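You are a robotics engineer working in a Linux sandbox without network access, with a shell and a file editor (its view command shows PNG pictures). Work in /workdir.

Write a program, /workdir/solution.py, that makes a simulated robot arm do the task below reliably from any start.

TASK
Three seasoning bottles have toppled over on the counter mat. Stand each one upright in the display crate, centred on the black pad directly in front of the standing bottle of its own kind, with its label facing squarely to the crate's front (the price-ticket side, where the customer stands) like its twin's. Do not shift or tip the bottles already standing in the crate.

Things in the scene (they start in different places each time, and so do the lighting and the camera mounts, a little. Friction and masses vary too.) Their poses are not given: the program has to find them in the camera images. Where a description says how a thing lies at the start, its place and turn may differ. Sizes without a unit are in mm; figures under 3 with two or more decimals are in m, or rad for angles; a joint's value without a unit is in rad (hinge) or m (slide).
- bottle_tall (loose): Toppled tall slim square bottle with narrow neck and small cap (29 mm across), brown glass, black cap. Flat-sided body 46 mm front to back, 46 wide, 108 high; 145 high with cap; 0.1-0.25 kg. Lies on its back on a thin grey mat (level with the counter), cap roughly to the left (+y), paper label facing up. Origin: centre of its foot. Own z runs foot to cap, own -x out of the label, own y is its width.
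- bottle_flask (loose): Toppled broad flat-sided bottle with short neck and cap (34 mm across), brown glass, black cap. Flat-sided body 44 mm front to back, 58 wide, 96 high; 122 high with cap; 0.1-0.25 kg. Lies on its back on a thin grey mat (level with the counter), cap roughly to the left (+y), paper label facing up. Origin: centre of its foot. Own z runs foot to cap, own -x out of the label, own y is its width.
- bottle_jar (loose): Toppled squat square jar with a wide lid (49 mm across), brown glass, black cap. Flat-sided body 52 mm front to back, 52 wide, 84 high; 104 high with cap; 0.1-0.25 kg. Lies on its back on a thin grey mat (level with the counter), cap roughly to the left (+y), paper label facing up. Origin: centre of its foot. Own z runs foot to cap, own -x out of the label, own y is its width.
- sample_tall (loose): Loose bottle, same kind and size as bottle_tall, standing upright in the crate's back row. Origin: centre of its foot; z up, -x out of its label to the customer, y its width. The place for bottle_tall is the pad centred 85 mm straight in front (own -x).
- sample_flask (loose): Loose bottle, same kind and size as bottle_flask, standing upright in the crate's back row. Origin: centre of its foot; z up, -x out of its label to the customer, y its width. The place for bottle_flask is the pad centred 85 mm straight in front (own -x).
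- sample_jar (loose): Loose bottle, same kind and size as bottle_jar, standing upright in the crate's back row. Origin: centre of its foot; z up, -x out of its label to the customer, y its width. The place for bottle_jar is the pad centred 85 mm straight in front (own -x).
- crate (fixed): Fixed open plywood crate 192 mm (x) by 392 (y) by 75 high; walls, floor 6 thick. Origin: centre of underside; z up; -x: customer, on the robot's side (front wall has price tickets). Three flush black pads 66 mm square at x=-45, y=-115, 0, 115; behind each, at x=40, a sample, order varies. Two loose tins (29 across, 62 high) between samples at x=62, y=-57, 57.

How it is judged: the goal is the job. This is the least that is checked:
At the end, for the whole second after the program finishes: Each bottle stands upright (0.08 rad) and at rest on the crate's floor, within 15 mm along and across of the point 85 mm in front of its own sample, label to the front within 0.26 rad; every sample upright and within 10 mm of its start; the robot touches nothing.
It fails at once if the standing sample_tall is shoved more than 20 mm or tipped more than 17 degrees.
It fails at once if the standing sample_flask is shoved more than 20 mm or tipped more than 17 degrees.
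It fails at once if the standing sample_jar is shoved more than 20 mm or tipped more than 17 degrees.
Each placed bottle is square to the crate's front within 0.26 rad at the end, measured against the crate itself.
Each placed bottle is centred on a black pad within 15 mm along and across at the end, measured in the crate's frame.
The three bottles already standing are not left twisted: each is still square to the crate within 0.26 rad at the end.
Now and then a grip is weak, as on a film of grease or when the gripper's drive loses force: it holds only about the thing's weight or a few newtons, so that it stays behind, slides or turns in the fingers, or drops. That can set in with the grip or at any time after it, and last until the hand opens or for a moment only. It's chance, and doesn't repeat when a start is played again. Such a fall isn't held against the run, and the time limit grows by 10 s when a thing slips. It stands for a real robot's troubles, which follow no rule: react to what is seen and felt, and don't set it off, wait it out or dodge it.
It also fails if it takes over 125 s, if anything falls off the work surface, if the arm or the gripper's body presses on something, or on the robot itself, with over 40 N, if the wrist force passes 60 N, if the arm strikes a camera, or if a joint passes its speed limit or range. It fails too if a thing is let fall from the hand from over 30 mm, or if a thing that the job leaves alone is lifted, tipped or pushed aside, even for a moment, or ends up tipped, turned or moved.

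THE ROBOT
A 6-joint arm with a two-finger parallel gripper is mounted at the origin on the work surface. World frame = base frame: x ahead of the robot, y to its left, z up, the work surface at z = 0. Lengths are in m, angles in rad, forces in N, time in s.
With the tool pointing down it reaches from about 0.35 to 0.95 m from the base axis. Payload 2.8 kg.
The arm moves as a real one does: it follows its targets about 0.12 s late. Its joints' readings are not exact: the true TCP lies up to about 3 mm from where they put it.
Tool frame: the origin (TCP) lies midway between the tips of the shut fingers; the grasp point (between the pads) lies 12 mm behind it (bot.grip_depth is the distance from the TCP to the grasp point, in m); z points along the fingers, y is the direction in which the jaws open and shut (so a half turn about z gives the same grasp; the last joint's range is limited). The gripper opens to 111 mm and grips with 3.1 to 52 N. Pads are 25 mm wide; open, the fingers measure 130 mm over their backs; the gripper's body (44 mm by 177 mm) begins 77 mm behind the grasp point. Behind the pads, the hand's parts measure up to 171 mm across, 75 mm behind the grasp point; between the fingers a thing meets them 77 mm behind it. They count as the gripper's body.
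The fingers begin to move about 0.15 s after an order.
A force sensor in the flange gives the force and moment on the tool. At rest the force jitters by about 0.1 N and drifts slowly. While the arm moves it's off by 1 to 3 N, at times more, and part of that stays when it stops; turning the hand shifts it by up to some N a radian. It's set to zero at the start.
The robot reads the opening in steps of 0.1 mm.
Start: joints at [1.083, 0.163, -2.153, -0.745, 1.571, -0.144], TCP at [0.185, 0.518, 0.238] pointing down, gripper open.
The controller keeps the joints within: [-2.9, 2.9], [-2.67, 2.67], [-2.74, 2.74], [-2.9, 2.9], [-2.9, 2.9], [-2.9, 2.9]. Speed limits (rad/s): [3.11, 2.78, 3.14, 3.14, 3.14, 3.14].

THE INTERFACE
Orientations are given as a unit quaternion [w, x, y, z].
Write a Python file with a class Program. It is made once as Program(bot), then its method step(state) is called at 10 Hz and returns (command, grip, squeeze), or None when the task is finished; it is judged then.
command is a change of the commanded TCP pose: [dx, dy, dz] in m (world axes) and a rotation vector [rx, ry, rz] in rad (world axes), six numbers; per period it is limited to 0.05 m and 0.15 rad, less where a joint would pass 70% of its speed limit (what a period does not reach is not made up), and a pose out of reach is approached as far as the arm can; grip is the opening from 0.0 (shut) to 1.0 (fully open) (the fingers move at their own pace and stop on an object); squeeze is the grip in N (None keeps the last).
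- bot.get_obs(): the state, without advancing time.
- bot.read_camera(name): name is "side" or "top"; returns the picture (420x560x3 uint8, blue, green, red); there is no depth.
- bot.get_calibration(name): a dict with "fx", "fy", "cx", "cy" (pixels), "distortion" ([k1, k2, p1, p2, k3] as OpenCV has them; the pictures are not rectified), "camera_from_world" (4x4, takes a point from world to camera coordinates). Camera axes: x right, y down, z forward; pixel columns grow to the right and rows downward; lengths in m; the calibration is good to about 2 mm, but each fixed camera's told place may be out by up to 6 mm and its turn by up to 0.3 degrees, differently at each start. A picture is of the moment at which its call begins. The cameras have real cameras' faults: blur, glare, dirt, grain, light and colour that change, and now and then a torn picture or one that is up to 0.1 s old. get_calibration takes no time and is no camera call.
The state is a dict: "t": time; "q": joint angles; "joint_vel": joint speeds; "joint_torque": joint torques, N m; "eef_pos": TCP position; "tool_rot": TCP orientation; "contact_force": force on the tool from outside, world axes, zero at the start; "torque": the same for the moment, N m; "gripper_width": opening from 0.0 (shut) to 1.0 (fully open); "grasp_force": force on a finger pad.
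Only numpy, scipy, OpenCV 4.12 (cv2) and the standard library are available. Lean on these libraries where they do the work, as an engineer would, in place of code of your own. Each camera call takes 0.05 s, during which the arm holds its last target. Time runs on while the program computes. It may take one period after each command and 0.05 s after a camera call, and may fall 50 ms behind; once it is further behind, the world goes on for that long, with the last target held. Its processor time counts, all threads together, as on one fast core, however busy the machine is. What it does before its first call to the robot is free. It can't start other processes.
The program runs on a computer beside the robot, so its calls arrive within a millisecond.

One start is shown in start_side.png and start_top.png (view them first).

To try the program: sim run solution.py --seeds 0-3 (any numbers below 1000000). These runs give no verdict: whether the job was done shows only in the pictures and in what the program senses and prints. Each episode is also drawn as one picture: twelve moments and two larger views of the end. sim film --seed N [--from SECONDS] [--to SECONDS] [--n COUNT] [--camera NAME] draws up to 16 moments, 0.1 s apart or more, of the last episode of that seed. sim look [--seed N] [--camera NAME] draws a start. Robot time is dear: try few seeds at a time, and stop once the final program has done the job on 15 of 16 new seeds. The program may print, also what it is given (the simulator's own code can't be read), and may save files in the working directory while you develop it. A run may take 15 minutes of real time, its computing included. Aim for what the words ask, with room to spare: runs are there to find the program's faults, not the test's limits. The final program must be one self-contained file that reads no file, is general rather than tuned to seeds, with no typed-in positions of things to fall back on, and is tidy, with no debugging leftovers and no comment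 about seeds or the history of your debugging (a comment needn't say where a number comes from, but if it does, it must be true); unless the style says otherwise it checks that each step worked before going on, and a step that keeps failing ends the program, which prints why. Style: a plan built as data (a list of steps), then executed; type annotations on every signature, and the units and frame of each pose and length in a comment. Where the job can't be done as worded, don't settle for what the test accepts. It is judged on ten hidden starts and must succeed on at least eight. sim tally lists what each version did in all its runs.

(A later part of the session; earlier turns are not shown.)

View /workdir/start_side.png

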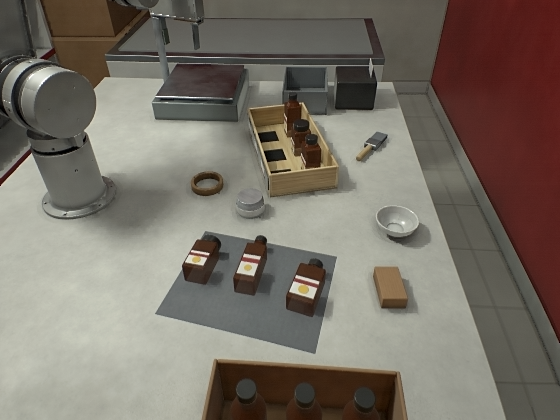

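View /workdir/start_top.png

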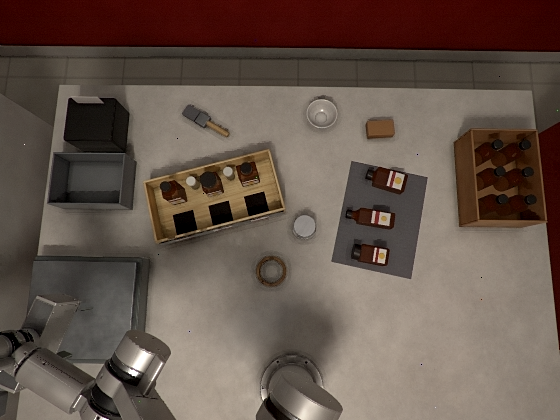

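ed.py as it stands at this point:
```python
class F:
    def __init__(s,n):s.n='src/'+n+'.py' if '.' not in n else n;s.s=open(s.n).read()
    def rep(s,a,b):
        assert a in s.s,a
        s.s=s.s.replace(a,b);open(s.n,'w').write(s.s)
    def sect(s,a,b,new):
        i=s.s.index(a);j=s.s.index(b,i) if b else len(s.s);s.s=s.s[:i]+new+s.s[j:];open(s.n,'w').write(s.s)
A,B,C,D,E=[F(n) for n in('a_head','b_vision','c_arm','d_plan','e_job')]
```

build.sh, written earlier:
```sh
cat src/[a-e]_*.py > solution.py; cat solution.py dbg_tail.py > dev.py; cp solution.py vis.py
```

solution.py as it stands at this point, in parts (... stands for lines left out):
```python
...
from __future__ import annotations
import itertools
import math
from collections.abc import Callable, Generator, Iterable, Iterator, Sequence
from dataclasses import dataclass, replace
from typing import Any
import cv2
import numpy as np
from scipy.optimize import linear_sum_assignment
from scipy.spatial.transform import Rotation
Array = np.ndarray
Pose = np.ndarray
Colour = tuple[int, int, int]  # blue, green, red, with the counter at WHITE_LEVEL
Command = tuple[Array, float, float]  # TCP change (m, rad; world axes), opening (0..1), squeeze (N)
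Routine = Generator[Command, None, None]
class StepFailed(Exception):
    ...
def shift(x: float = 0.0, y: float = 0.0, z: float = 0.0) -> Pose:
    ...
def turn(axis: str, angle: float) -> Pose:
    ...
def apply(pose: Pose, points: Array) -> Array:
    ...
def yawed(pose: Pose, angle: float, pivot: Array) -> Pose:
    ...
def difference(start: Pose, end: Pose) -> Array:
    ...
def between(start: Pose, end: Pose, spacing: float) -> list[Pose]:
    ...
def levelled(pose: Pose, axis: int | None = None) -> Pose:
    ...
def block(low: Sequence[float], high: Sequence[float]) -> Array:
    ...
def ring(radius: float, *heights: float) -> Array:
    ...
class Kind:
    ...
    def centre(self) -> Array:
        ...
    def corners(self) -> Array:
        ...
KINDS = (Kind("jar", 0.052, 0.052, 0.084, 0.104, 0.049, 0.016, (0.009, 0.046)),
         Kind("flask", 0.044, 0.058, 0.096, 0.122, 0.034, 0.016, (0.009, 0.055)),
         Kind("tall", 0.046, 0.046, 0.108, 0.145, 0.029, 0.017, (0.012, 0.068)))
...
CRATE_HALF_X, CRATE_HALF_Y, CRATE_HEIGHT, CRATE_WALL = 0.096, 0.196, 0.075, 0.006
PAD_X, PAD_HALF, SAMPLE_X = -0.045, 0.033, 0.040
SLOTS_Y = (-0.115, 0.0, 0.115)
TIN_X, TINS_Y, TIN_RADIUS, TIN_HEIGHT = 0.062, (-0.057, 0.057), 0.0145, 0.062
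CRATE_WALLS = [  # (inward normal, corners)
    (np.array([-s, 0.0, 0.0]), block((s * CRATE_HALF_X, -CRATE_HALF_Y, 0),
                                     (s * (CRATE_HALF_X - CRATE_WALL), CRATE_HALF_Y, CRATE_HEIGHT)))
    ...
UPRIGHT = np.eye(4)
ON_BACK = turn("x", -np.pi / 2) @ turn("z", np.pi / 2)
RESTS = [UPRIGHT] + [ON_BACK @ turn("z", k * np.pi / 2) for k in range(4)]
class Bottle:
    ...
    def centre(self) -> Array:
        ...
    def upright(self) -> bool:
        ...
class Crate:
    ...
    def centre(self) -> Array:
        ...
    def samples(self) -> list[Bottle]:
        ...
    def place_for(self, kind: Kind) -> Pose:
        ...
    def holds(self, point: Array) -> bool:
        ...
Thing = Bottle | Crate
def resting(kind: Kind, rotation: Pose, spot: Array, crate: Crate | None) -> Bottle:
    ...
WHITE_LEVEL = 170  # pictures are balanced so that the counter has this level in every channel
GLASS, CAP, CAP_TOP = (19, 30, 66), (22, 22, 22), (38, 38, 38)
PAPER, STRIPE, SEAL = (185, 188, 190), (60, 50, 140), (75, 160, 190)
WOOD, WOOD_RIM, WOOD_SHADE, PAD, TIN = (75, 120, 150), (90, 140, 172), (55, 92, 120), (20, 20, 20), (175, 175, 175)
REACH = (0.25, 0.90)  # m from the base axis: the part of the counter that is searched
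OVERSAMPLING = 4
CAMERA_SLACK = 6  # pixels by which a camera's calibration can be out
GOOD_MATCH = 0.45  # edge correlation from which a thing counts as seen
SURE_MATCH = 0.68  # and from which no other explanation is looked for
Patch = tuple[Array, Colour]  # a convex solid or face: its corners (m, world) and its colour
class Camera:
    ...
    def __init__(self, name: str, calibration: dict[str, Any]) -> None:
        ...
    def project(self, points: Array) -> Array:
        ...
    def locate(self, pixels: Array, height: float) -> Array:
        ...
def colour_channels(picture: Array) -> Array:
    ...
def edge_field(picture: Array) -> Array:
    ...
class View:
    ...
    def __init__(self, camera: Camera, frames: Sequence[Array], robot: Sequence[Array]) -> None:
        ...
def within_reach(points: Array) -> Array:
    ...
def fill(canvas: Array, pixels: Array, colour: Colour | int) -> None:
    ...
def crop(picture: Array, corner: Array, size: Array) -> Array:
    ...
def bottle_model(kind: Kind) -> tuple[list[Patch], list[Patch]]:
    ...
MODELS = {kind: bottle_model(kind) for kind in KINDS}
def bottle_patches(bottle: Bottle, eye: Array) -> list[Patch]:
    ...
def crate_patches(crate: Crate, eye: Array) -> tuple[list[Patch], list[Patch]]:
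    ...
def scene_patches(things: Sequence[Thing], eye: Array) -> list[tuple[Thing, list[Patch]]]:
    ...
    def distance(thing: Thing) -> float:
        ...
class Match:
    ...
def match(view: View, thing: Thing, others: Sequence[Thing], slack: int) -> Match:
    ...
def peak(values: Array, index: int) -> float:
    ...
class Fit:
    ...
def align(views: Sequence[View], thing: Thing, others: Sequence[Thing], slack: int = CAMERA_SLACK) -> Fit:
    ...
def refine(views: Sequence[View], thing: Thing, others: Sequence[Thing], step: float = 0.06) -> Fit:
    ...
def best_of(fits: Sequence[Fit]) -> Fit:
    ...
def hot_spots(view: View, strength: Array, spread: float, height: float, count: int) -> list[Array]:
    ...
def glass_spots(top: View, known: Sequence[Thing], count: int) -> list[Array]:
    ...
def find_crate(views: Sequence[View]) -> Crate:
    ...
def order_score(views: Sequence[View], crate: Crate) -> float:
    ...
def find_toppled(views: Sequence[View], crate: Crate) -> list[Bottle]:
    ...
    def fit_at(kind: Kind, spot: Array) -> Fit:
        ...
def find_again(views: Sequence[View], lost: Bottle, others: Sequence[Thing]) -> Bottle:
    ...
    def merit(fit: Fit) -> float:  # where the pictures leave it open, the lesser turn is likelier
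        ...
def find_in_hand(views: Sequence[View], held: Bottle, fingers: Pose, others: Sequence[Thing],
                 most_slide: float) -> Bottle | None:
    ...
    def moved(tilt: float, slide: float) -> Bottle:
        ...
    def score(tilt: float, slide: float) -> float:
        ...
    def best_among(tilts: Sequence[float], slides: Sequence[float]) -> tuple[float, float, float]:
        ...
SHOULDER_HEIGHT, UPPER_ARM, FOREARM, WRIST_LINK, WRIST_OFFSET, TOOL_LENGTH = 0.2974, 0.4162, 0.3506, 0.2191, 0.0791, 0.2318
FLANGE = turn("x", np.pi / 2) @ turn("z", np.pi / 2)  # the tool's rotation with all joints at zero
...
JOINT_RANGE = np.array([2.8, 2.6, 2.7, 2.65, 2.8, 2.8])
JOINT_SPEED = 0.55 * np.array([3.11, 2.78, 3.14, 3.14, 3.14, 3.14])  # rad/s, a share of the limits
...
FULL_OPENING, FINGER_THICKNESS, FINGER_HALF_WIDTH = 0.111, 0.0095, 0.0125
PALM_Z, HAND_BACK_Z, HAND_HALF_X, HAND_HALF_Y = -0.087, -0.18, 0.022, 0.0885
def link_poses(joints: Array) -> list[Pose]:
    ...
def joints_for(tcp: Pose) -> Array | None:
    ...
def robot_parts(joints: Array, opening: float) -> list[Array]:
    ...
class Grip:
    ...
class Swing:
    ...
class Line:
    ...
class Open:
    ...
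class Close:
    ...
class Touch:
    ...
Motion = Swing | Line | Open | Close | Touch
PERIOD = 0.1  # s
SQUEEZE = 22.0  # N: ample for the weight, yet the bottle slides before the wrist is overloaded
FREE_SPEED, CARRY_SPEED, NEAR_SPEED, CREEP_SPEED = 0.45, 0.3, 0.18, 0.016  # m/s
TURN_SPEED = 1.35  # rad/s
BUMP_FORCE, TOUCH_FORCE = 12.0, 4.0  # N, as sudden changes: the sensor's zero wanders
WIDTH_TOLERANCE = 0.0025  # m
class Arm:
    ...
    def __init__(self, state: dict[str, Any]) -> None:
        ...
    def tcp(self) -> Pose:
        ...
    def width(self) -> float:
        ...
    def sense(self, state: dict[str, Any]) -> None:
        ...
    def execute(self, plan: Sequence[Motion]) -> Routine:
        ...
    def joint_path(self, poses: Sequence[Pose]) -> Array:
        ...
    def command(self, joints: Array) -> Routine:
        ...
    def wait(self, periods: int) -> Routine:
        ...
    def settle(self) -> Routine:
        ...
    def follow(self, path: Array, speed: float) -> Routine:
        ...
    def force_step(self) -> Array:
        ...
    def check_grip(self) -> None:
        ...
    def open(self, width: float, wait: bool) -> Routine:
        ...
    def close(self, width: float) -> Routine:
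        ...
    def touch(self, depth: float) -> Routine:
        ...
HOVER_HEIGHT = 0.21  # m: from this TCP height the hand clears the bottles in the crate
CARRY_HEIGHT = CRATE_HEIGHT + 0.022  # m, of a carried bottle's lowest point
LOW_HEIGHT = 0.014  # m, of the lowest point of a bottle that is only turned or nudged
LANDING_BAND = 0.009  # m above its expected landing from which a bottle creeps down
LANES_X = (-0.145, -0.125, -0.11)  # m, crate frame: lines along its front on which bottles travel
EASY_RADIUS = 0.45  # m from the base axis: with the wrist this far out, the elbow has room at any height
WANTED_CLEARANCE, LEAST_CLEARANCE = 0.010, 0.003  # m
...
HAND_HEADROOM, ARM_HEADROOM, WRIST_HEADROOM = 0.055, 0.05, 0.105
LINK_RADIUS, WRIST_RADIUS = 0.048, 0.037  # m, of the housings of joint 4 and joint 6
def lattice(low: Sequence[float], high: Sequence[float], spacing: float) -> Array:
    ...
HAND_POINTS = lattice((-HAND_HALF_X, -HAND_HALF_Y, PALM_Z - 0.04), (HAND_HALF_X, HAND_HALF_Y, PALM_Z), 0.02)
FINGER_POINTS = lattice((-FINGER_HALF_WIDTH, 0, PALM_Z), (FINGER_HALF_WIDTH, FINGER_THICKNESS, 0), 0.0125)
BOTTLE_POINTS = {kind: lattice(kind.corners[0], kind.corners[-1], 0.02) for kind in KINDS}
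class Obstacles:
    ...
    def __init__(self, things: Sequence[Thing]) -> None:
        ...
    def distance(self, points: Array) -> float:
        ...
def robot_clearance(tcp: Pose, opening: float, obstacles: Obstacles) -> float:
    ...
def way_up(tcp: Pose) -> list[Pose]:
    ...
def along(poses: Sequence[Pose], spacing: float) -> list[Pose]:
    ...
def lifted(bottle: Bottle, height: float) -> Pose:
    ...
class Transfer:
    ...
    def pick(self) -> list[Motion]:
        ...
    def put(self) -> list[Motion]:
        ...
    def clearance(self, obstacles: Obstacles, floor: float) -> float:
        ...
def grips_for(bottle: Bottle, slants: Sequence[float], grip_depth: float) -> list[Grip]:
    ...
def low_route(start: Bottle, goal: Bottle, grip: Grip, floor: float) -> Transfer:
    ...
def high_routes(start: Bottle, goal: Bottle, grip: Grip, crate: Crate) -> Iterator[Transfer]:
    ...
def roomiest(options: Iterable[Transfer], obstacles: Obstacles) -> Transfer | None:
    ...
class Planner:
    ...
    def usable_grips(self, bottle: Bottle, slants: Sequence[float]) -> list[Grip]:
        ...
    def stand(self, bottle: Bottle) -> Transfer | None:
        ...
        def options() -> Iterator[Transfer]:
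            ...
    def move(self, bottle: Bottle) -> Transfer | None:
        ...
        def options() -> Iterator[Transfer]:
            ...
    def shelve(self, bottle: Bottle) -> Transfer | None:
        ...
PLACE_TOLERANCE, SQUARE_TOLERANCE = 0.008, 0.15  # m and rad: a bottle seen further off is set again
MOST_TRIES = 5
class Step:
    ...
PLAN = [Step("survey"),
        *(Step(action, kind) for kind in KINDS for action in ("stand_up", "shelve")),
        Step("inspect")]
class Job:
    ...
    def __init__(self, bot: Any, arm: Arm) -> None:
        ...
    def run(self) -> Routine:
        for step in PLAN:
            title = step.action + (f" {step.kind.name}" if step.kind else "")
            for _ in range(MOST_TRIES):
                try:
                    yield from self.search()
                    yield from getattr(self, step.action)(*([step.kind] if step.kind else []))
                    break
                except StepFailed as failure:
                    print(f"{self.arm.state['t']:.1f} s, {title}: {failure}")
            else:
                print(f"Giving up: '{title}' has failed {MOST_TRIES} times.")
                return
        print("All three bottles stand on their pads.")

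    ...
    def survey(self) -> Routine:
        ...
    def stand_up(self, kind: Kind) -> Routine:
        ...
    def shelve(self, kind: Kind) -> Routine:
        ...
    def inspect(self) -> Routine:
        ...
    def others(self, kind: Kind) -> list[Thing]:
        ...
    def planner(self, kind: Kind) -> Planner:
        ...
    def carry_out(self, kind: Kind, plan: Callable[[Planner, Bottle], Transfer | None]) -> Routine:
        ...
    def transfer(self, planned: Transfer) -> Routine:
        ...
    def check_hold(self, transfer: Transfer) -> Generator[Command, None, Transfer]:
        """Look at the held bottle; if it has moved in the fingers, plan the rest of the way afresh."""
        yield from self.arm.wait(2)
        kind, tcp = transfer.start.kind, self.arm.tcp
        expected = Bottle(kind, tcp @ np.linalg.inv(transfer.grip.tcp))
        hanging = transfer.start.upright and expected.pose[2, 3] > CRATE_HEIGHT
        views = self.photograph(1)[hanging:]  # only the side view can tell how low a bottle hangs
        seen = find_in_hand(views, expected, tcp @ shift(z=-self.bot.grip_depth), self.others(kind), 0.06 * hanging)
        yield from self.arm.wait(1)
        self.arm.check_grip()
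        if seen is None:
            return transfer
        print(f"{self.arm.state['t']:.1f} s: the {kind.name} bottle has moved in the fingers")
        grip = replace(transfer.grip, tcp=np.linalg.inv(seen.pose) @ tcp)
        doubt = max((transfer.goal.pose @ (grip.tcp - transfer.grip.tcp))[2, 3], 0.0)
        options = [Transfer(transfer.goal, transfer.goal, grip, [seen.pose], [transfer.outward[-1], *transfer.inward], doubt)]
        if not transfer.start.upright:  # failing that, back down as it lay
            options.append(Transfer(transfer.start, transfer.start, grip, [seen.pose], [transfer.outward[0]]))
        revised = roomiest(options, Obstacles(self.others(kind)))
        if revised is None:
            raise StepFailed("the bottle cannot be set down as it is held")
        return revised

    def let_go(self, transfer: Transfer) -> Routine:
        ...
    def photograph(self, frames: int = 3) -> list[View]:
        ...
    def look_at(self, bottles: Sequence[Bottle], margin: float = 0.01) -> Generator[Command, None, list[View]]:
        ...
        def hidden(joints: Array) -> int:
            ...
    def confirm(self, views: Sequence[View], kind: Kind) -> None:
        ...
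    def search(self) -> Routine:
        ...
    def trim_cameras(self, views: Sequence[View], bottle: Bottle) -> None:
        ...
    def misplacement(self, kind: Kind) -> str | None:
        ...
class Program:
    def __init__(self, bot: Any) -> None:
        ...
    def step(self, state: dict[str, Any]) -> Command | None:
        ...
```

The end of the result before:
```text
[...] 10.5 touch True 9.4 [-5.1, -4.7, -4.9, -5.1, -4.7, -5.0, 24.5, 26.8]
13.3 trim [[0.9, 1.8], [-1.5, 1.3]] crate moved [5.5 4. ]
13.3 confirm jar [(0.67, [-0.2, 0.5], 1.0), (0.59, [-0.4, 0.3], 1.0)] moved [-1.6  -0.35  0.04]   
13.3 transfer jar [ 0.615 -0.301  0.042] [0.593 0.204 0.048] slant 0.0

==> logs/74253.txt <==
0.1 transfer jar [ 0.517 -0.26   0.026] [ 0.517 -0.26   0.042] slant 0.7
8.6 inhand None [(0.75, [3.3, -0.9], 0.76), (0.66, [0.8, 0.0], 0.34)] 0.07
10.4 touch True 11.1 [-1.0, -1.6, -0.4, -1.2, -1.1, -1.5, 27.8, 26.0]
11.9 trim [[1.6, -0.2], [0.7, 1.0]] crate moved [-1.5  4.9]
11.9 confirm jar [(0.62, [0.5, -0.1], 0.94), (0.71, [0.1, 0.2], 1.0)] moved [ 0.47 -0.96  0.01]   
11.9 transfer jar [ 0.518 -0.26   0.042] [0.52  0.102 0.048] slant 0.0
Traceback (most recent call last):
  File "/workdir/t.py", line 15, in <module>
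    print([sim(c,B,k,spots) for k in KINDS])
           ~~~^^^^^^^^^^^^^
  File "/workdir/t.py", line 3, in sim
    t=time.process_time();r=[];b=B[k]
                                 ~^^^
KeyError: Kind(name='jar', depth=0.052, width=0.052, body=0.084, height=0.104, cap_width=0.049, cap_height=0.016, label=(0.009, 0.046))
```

```bash
cd /workdir; export OMP_NUM_THREADS=1 OPENBLAS_NUM_THREADS=1; python3 - <<'EOF'
from ed import *
E.rep("hanging = transfer.start.upright and expected.pose[2, 3] > CRATE_HEIGHT","hanging = bool(transfer.start.upright and expected.pose[2, 3] > CRATE_HEIGHT)")
E.rep("self.photograph(1)[hanging:]  #","self.photograph(1)[1 if hanging else 0:]  #")
EOF
sh build.sh; cat > mock.py <<'E'
"""crude kinematic stand-in, for exercising program logic only"""
import pickle,glob,sys,time,io,contextlib,traceback
from vis import *
cv2.setNumThreads(1)
FITS=pickle.load(open('fits.pkl','rb'));KN={k.name:k for k in KINDS}
class Bot:
    grip_depth=.0115
    def __init__(s,seed,fault):
        s.rng=np.random.default_rng(seed);f,c,B=FITS[seed%20];s.cal=pickle.load(open(f,'rb'))['cal']
        for c_ in s.cal.values():c_['distortion']=np.zeros(5)
        s.crate=Crate(c.pose,tuple(KN[k.name] for k in c.order));s.B={KN[b.kind.name]:Bottle(KN[b.kind.name],b.pose) for b in B}
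        s.cam={n:Camera(n,s.cal[n]) for n in s.cal}
        for c_ in s.cam.values():c_.offset=s.rng.uniform(-2,2,2)
        s.mat=np.mean([b.centre for b in B],0)*(1,1,0);s.q=np.array([1.083,.163,-2.153,-.745,1.571,-.144]);s.t=0;s.w=.111;s.held=None;s.F=0;s.n=0;s.fault=fault;s.fg=s.rng.integers(1,7);s.ft=s.rng.uniform(0,4);s.notes=[];s.cache={}
    def get_calibration(s,n):return s.cal[n]
    def get_obs(s):return dict(t=s.t,q=s.q,joint_vel=np.zeros(6),eef_pos=link_poses(s.q)[-1][:3,3],contact_force=np.array([0,0,s.F]),gripper_width=s.w/.111,grasp_force=22.*bool(s.held))
    def read_camera(s,n):
        s.t+=.05;t0=time.process_time()
        if n not in s.cache:
            c=s.cam[n];im=np.full((840,1120,3),170,np.uint8);P=lambda p:c.project(p)*2+.5
            fill(im,P(block((-.17,-.13,0),(.17,.11,0))+s.mat),(85,82,80))
            for o,ps in scene_patches([s.crate,*s.B.values()],c.position):
                for p,col in ps:fill(im,P(p),col)
            for p in robot_parts(s.q,s.w):fill(im,P(p),(130,130,130))
            s.cache[n]=np.clip(cv2.GaussianBlur(cv2.resize(im,(560,420),interpolation=3),(0,0),.7)+s.rng.normal(0,3,(420,560,3)),0,255).astype(np.uint8)
        s.over+=time.process_time()-t0;return s.cache[n]
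    def low(s,b):return apply(b.pose,b.kind.corners)[:,2].min()-CRATE_WALL*s.crate.holds(b.centre)
    def drop(s,k,wild):
        b=s.B[k];rot=levelled(b.pose);spot=b.centre
        for i in range(200):
            if wild:rot=turn('z',s.rng.uniform(0,6.28))@RESTS[s.rng.integers(5)];spot=b.centre+s.rng.normal(0,.04,3)
            if wild and s.crate.holds(spot):rot=turn('z',s.rng.normal(0,.4))@levelled(b.pose);spot=b.centre+s.rng.normal(0,.012,3)
            n=resting(k,rot,spot,s.crate)
            if not wild or Obstacles([s.crate]+[x for q,x in s.B.items() if q!=k]).distance(apply(n.pose,BOTTLE_POINTS[k]))>.002:break
        s.B[k]=n;s.held=None
        if wild:s.notes.append(f'drop {k.name} t={s.t:.0f} at {n.centre.round(2)} up={n.upright} in={s.crate.holds(n.centre)}')
    def apply(s,c):
        d,g,_=c;s.t+=.1;s.cache={};assert np.linalg.norm(d[:3])<.0505 and np.linalg.norm(d[3:])<.151,d
        T=link_poses(s.q)[-1].copy();T[:3,3]+=d[:3];T[:3,:3]=Rotation.from_rotvec(d[3:]).as_matrix()@T[:3,:3];q=joints_for(T);assert q is not None,('ik',s.q);s.q=q;s.F=0
        gp=T@shift(z=-.0115);w=s.w+np.clip(g*.111-s.w,-.012,.012)
        if s.held:
            k,G,t0=s.held
            if s.n==s.fg and s.fault and s.t-t0>s.ft:
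                s.fg=-1
                if s.fault=='drop':s.drop(k,True);return
                if s.fault=='turn':a=s.rng.uniform(-1.2,1.2)*(.3 if abs(T[2,2])>.99 else 1);G=shift(z=-.0115)@turn('y',a)@shift(z=.0115)@G
                else:a=s.rng.uniform(.01,.06);G=G@shift(z=-a)
                s.notes.append(f'{s.fault} {k.name} {a:.3f} t={s.t:.0f}')
                if s.fault=='slide' and (np.linalg.inv(G)@[0,0,-.0115,1])[2]>k.body+.012:s.w=k.cap_width
            b=Bottle(k,T@G);lo=s.low(b)
            if lo<-.0005 and d[2]<0:s.F=20
            if lo<-.003:b=Bottle(k,shift(z=-lo-.003)@b.pose);G=np.linalg.inv(T)@b.pose
            s.B[k]=b;s.held=k,G,t0
            if g*.111>s.w:
                if lo>.02:s.notes.append(f'RELEASE HIGH {lo:.3f}')
                s.drop(k,False);s.w=w
        else:
            if w<s.w:
              for k,b in s.B.items():
                L=np.linalg.inv(b.pose)@gp;side=int(np.abs(L[:2,1]).argmax());W=(k.depth,k.width)[side]
                if np.abs(L[:2,3]).max()<.03 and 0<L[2,3]<k.body and w<=W<=s.w+1e-6:
                    p=b.pose@shift(*(np.eye(3)[side]*L[side,3]));a=Rotation.align_vectors(gp[:3,1]*np.sign(L[side,1]),p[:3,side])[0].as_matrix();p[:3,:3]=a@p[:3,:3];p[:3,3]+=(b.pose[:3,:3]-p[:3,:3])@[0,0,L[2,3]]
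                    s.held=k,np.linalg.inv(T)@p,s.t;w=W;s.n+=1
            s.w=w
        room=Obstacles([s.crate]+[x for q,x in s.B.items() if not(s.held and q==s.held[0])]).distance(apply(T,np.vstack([HAND_POINTS]+[(FINGER_POINTS+(0,s.w/2+.004,0))*(1,e,1) for e in(-1,1)])))
        if room==0 and g>0 and not any('HIT' in n for n in s.notes):s.notes.append(f'HIT t={s.t:.1f}')
def run(a):
    b=Bot(*a);o=io.StringIO()
    with contextlib.redirect_stdout(o):
      try:
        p=Program(b)
        while b.t<200:
            t=time.process_time();b.over=0;c=p.step(b.get_obs());b.t+=max(0,time.process_time()-t-b.over-.1)
            if c is None:break
            b.apply(c)
      except Exception:print(traceback.format_exc()[-700:])
    e=np.array([difference(b.crate.place_for(k),x.pose) for k,x in b.B.items()]);ok=np.abs(e[:,:3]).max()<.012 and np.abs(e[:,3:]).max()<.2
    return f"{a} {'ok' if ok else 'BAD'} t={b.t:.0f} {b.notes} "+' | '.join(o.getvalue().replace('All three bottles stand on their pads.','').strip().split('\n'))[:900]
if __name__=='__main__':
    from multiprocessing import Pool
    lo,hi=map(int,sys.argv[2].split('-'))
    for r in Pool(4).imap(run,[(s,f if f!='none' else None) for f in sys.argv[1].split(',') for s in range(lo,hi+1)]):print(r,flush=True)
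E
time python3 mock.py none 0-7;  python3 mock.py drop,turn,slide 0-15
```

```text
(0, None) ok t=65 [] 
(1, None) ok t=65 [] 
(2, None) ok t=66 [] 
(3, None) ok t=69 [] 
(4, None) ok t=65 [] 
(5, None) ok t=65 [] 
(6, None) ok t=64 [] 
(7, None) ok t=67 [] 
(0, 'drop') ok t=94 ['drop jar t=18 at [0.44 0.28 0.03] up=False in=False'] 19.9 s, shelve jar: the bottle has slipped out of its grip
(1, 'drop') BAD t=24 ['drop jar t=17 at [ 0.38 -0.03  0.04] up=True in=False'] 18.7 s, shelve jar: the bottle has slipped out of its grip | 19.4 s, shelve jar: the bottle cannot be gripped and moved without hitting something | 21.9 s, shelve jar: the bottle cannot be gripped and moved without hitting something | 22.5 s, shelve jar: the bottle cannot be gripped and moved without hitting something | 23.2 s, shelve jar: the bottle cannot be gripped and moved without hitting something | Giving up: 'shelve jar' has failed 5 times.
(2, 'drop') ok t=91 ['drop flask t=28 at [ 0.43 -0.17  0.02] up=False in=False', 'HIT t=29.2'] 33.5 s, stand_up flask: the bottle has not stayed upright
(3, 'drop') BAD t=68 ['drop jar t=8 at [ 0.49 -0.23  0.04] up=True in=False'] 11.3 s, stand_up jar: the hand has bumped into something | 23.2 s, shelve jar: the hand has bumped into something
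(4, 'drop') ok t=79 ['drop flask t=28 at [ 0.66 -0.15  0.02] up=False in=False', 'HIT t=36.3'] 30.3 s, stand_up flask: the bottle has slipped out of its grip
(5, 'drop') ok t=105 ['drop tall t=58 at [ 0.43 -0.1   0.02] up=False in=False'] 59.9 s, shelve tall: the bottle has slipped out of its grip
(6, 'drop') ok t=89 ['drop flask t=29 at [ 0.63 -0.17  0.03] up=False in=False', 'HIT t=30.7'] 35.1 s, stand_up flask: the bottle has not stayed upright
(7, 'drop') ok t=80 ['drop jar t=10 at [ 0.64 -0.24  0.03] up=False in=False'] 13.8 s, stand_up jar: the bottle has not stayed upright
(8, 'drop') ok t=96 ['drop flask t=37 at [ 0.46 -0.08  0.03] up=False in=False'] 38.7 s, shelve flask: the bottle has slipped out of its grip
(9, 'drop') BAD t=67 ['drop flask t=40 at [0.52 0.1  0.05] up=True in=True', 'HIT t=40.2'] 41.7 s, shelve flask: the bottle has slipped out of its grip | 48.2 s, shelve flask: the jaws have shut to 0 mm, not 58 mm | 54.6 s, shelve flask: the jaws have shut to 0 mm, not 58 mm | 60.9 s, shelve flask: the jaws have shut to 0 mm, not 58 mm | 67.2 s, shelve flask: the jaws have shut to 0 mm, not 58 mm | Giving up: 'shelve flask' has failed 5 times.
(10, 'drop') ok t=102 ['drop tall t=52 at [ 0.53 -0.29  0.02] up=False in=False'] 53.8 s, stand_up tall: the bottle has slipped out of its grip
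(11, 'drop') ok t=68 [] 
(12, 'drop') ok t=86 ['drop flask t=37 at [ 0.56 -0.25  0.02] up=False in=False'] 38.8 s, shelve flask: the bottle has slipped out of its grip
(13, 'drop') ok t=72 ['drop jar t=21 at [0.62 0.11 0.05] up=True in=True'] 23.1 s, shelve jar: the hand has bumped into something
(14, 'drop') ok t=95 ['drop flask t=31 at [ 0.59 -0.29  0.02] up=False in=False'] 33.5 s, stand_up flask: the bottle has slipped out of its grip
(15, 'drop') ok t=100 ['drop flask t=27 at [ 0.31 -0.35  0.03] up=False in=False'] 29.5 s, stand_up flask: the bottle has slipped out of its grip
(0, 'turn') ok t=65 ['turn jar 0.083 t=18'] 
(1, 'turn') ok t=65 ['turn jar 0.073 t=17'] 
(2, 'turn') ok t=66 ['turn flask 0.203 t=29'] 
(3, 'turn') ok t=68 ['turn jar 0.864 t=8'] 9.2 s: the jar bottle has moved in the fingers
(4, 'turn') ok t=75 ['turn flask -1.003 t=29'] 29.5 s: the flask bottle has moved in the fingers | 33.7 s, stand_up flask: the bottle has not stayed upright
(5, 'turn') ok t=66 ['turn tall -0.210 t=58'] 60.2 s: the tall bottle has moved in the fingers
(6, 'turn') ok t=77 ['turn flask -1.161 t=29'] 34.7 s, stand_up flask: the bottle has not stayed upright
(7, 'turn') ok t=67 ['turn jar 0.629 t=10'] 
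(8, 'turn') ok t=69 ['turn flask -0.207 t=37'] 39.6 s: the flask bottle has moved in the fingers
(9, 'turn') ok t=65 ['turn flask 0.221 t=40'] 
(10, 'turn') ok t=79 ['turn tall -0.359 t=52'] 53.5 s: the tall bottle has moved in the fingers | 58.2 s, stand_up tall: the bottle has not stayed upright
(11, 'turn') ok t=68 [] 
(12, 'turn') ok t=67 ['turn flask 0.299 t=37'] 39.3 s: the flask bottle has moved in the fingers
(13, 'turn') ok t=65 ['turn jar 0.051 t=21'] 
(14, 'turn') ok t=70 ['turn flask 0.539 t=31'] 
(15, 'turn') ok t=68 ['turn flask 0.045 t=27'] 
(0, 'slide') BAD t=46 ['slide jar 0.041 t=18', 'HIT t=26.0'] 21.6 s, shelve jar: the hand has bumped into something | 27.7 s, shelve jar: the jaws have shut to 0 mm, not 52 mm | 33.6 s, shelve jar: the jaws have shut to 0 mm, not 52 mm | 39.6 s, shelve jar: the jaws have shut to 0 mm, not 52 mm | 45.6 s, shelve jar: the jaws have shut to 0 mm, not 52 mm | Giving up: 'shelve jar' has failed 5 times.
(1, 'slide') ok t=66 ['slide jar 0.040 t=17'] 17.8 s: the jar bottle has moved in the fingers
(2, 'slide') ok t=65 ['slide flask 0.039 t=28'] 
(3, 'slide') ok t=68 ['slide jar 0.053 t=9'] 11.2 s, stand_up jar: the bottle has slipped out of its grip | 23.2 s, shelve jar: the hand has bumped into something
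(4, 'slide') ok t=68 ['slide flask 0.014 t=29'] 32.0 s, stand_up flask: the hand has bumped into something
(5, 'slide') ok t=65 ['slide tall 0.020 t=58'] 59.8 s: the tall bottle has moved in the fingers
(6, 'slide') ok t=66 ['slide flask 0.011 t=29'] 31.5 s, stand_up flask: the hand has bumped into something
(7, 'slide') ok t=67 ['slide jar 0.048 t=10'] 
(8, 'slide') ok t=68 ['slide flask 0.021 t=38'] 39.9 s: the flask bottle has moved in the fingers
(9, 'slide') ok t=67 ['slide flask 0.050 t=40'] 42.9 s, shelve flask: the bottle has slipped out of its grip
(10, 'slide') ok t=72 ['slide tall 0.028 t=52'] 55.9 s, stand_up tall: the hand has bumped into something | 69.4 s, shelve tall: the hand has bumped into something
(11, 'slide') ok t=68 [] 
(12, 'slide') BAD t=70 ['slide flask 0.056 t=37', 'HIT t=48.3'] 43.1 s, shelve flask: the bottle has slipped out of its grip | 49.9 s, shelve flask: the jaws have shut to 0 mm, not 58 mm | 56.7 s, shelve flask: the jaws have shut to 0 mm, not 58 mm | 63.4 s, shelve flask: the jaws have shut to 0 mm, not 58 mm | 70.2 s, shelve flask: the jaws have shut to 0 mm, not 58 mm | Giving up: 'shelve flask' has failed 5 times.
(13, 'slide') ok t=66 ['slide jar 0.039 t=21'] 23.1 s, shelve jar: the hand has bumped into something
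(14, 'slide') ok t=73 ['slide flask 0.046 t=31'] 33.7 s, stand_up flask: the hand has bumped into something | 47.7 s, shelve flask: the hand has bumped into something
(15, 'slide') ok t=79 ['slide flask 0.036 t=27'] 30.1 s, stand_up flask: the hand has bumped into something

real	0m15.524s
user	0m56.760s
sys	0m0.792s
```

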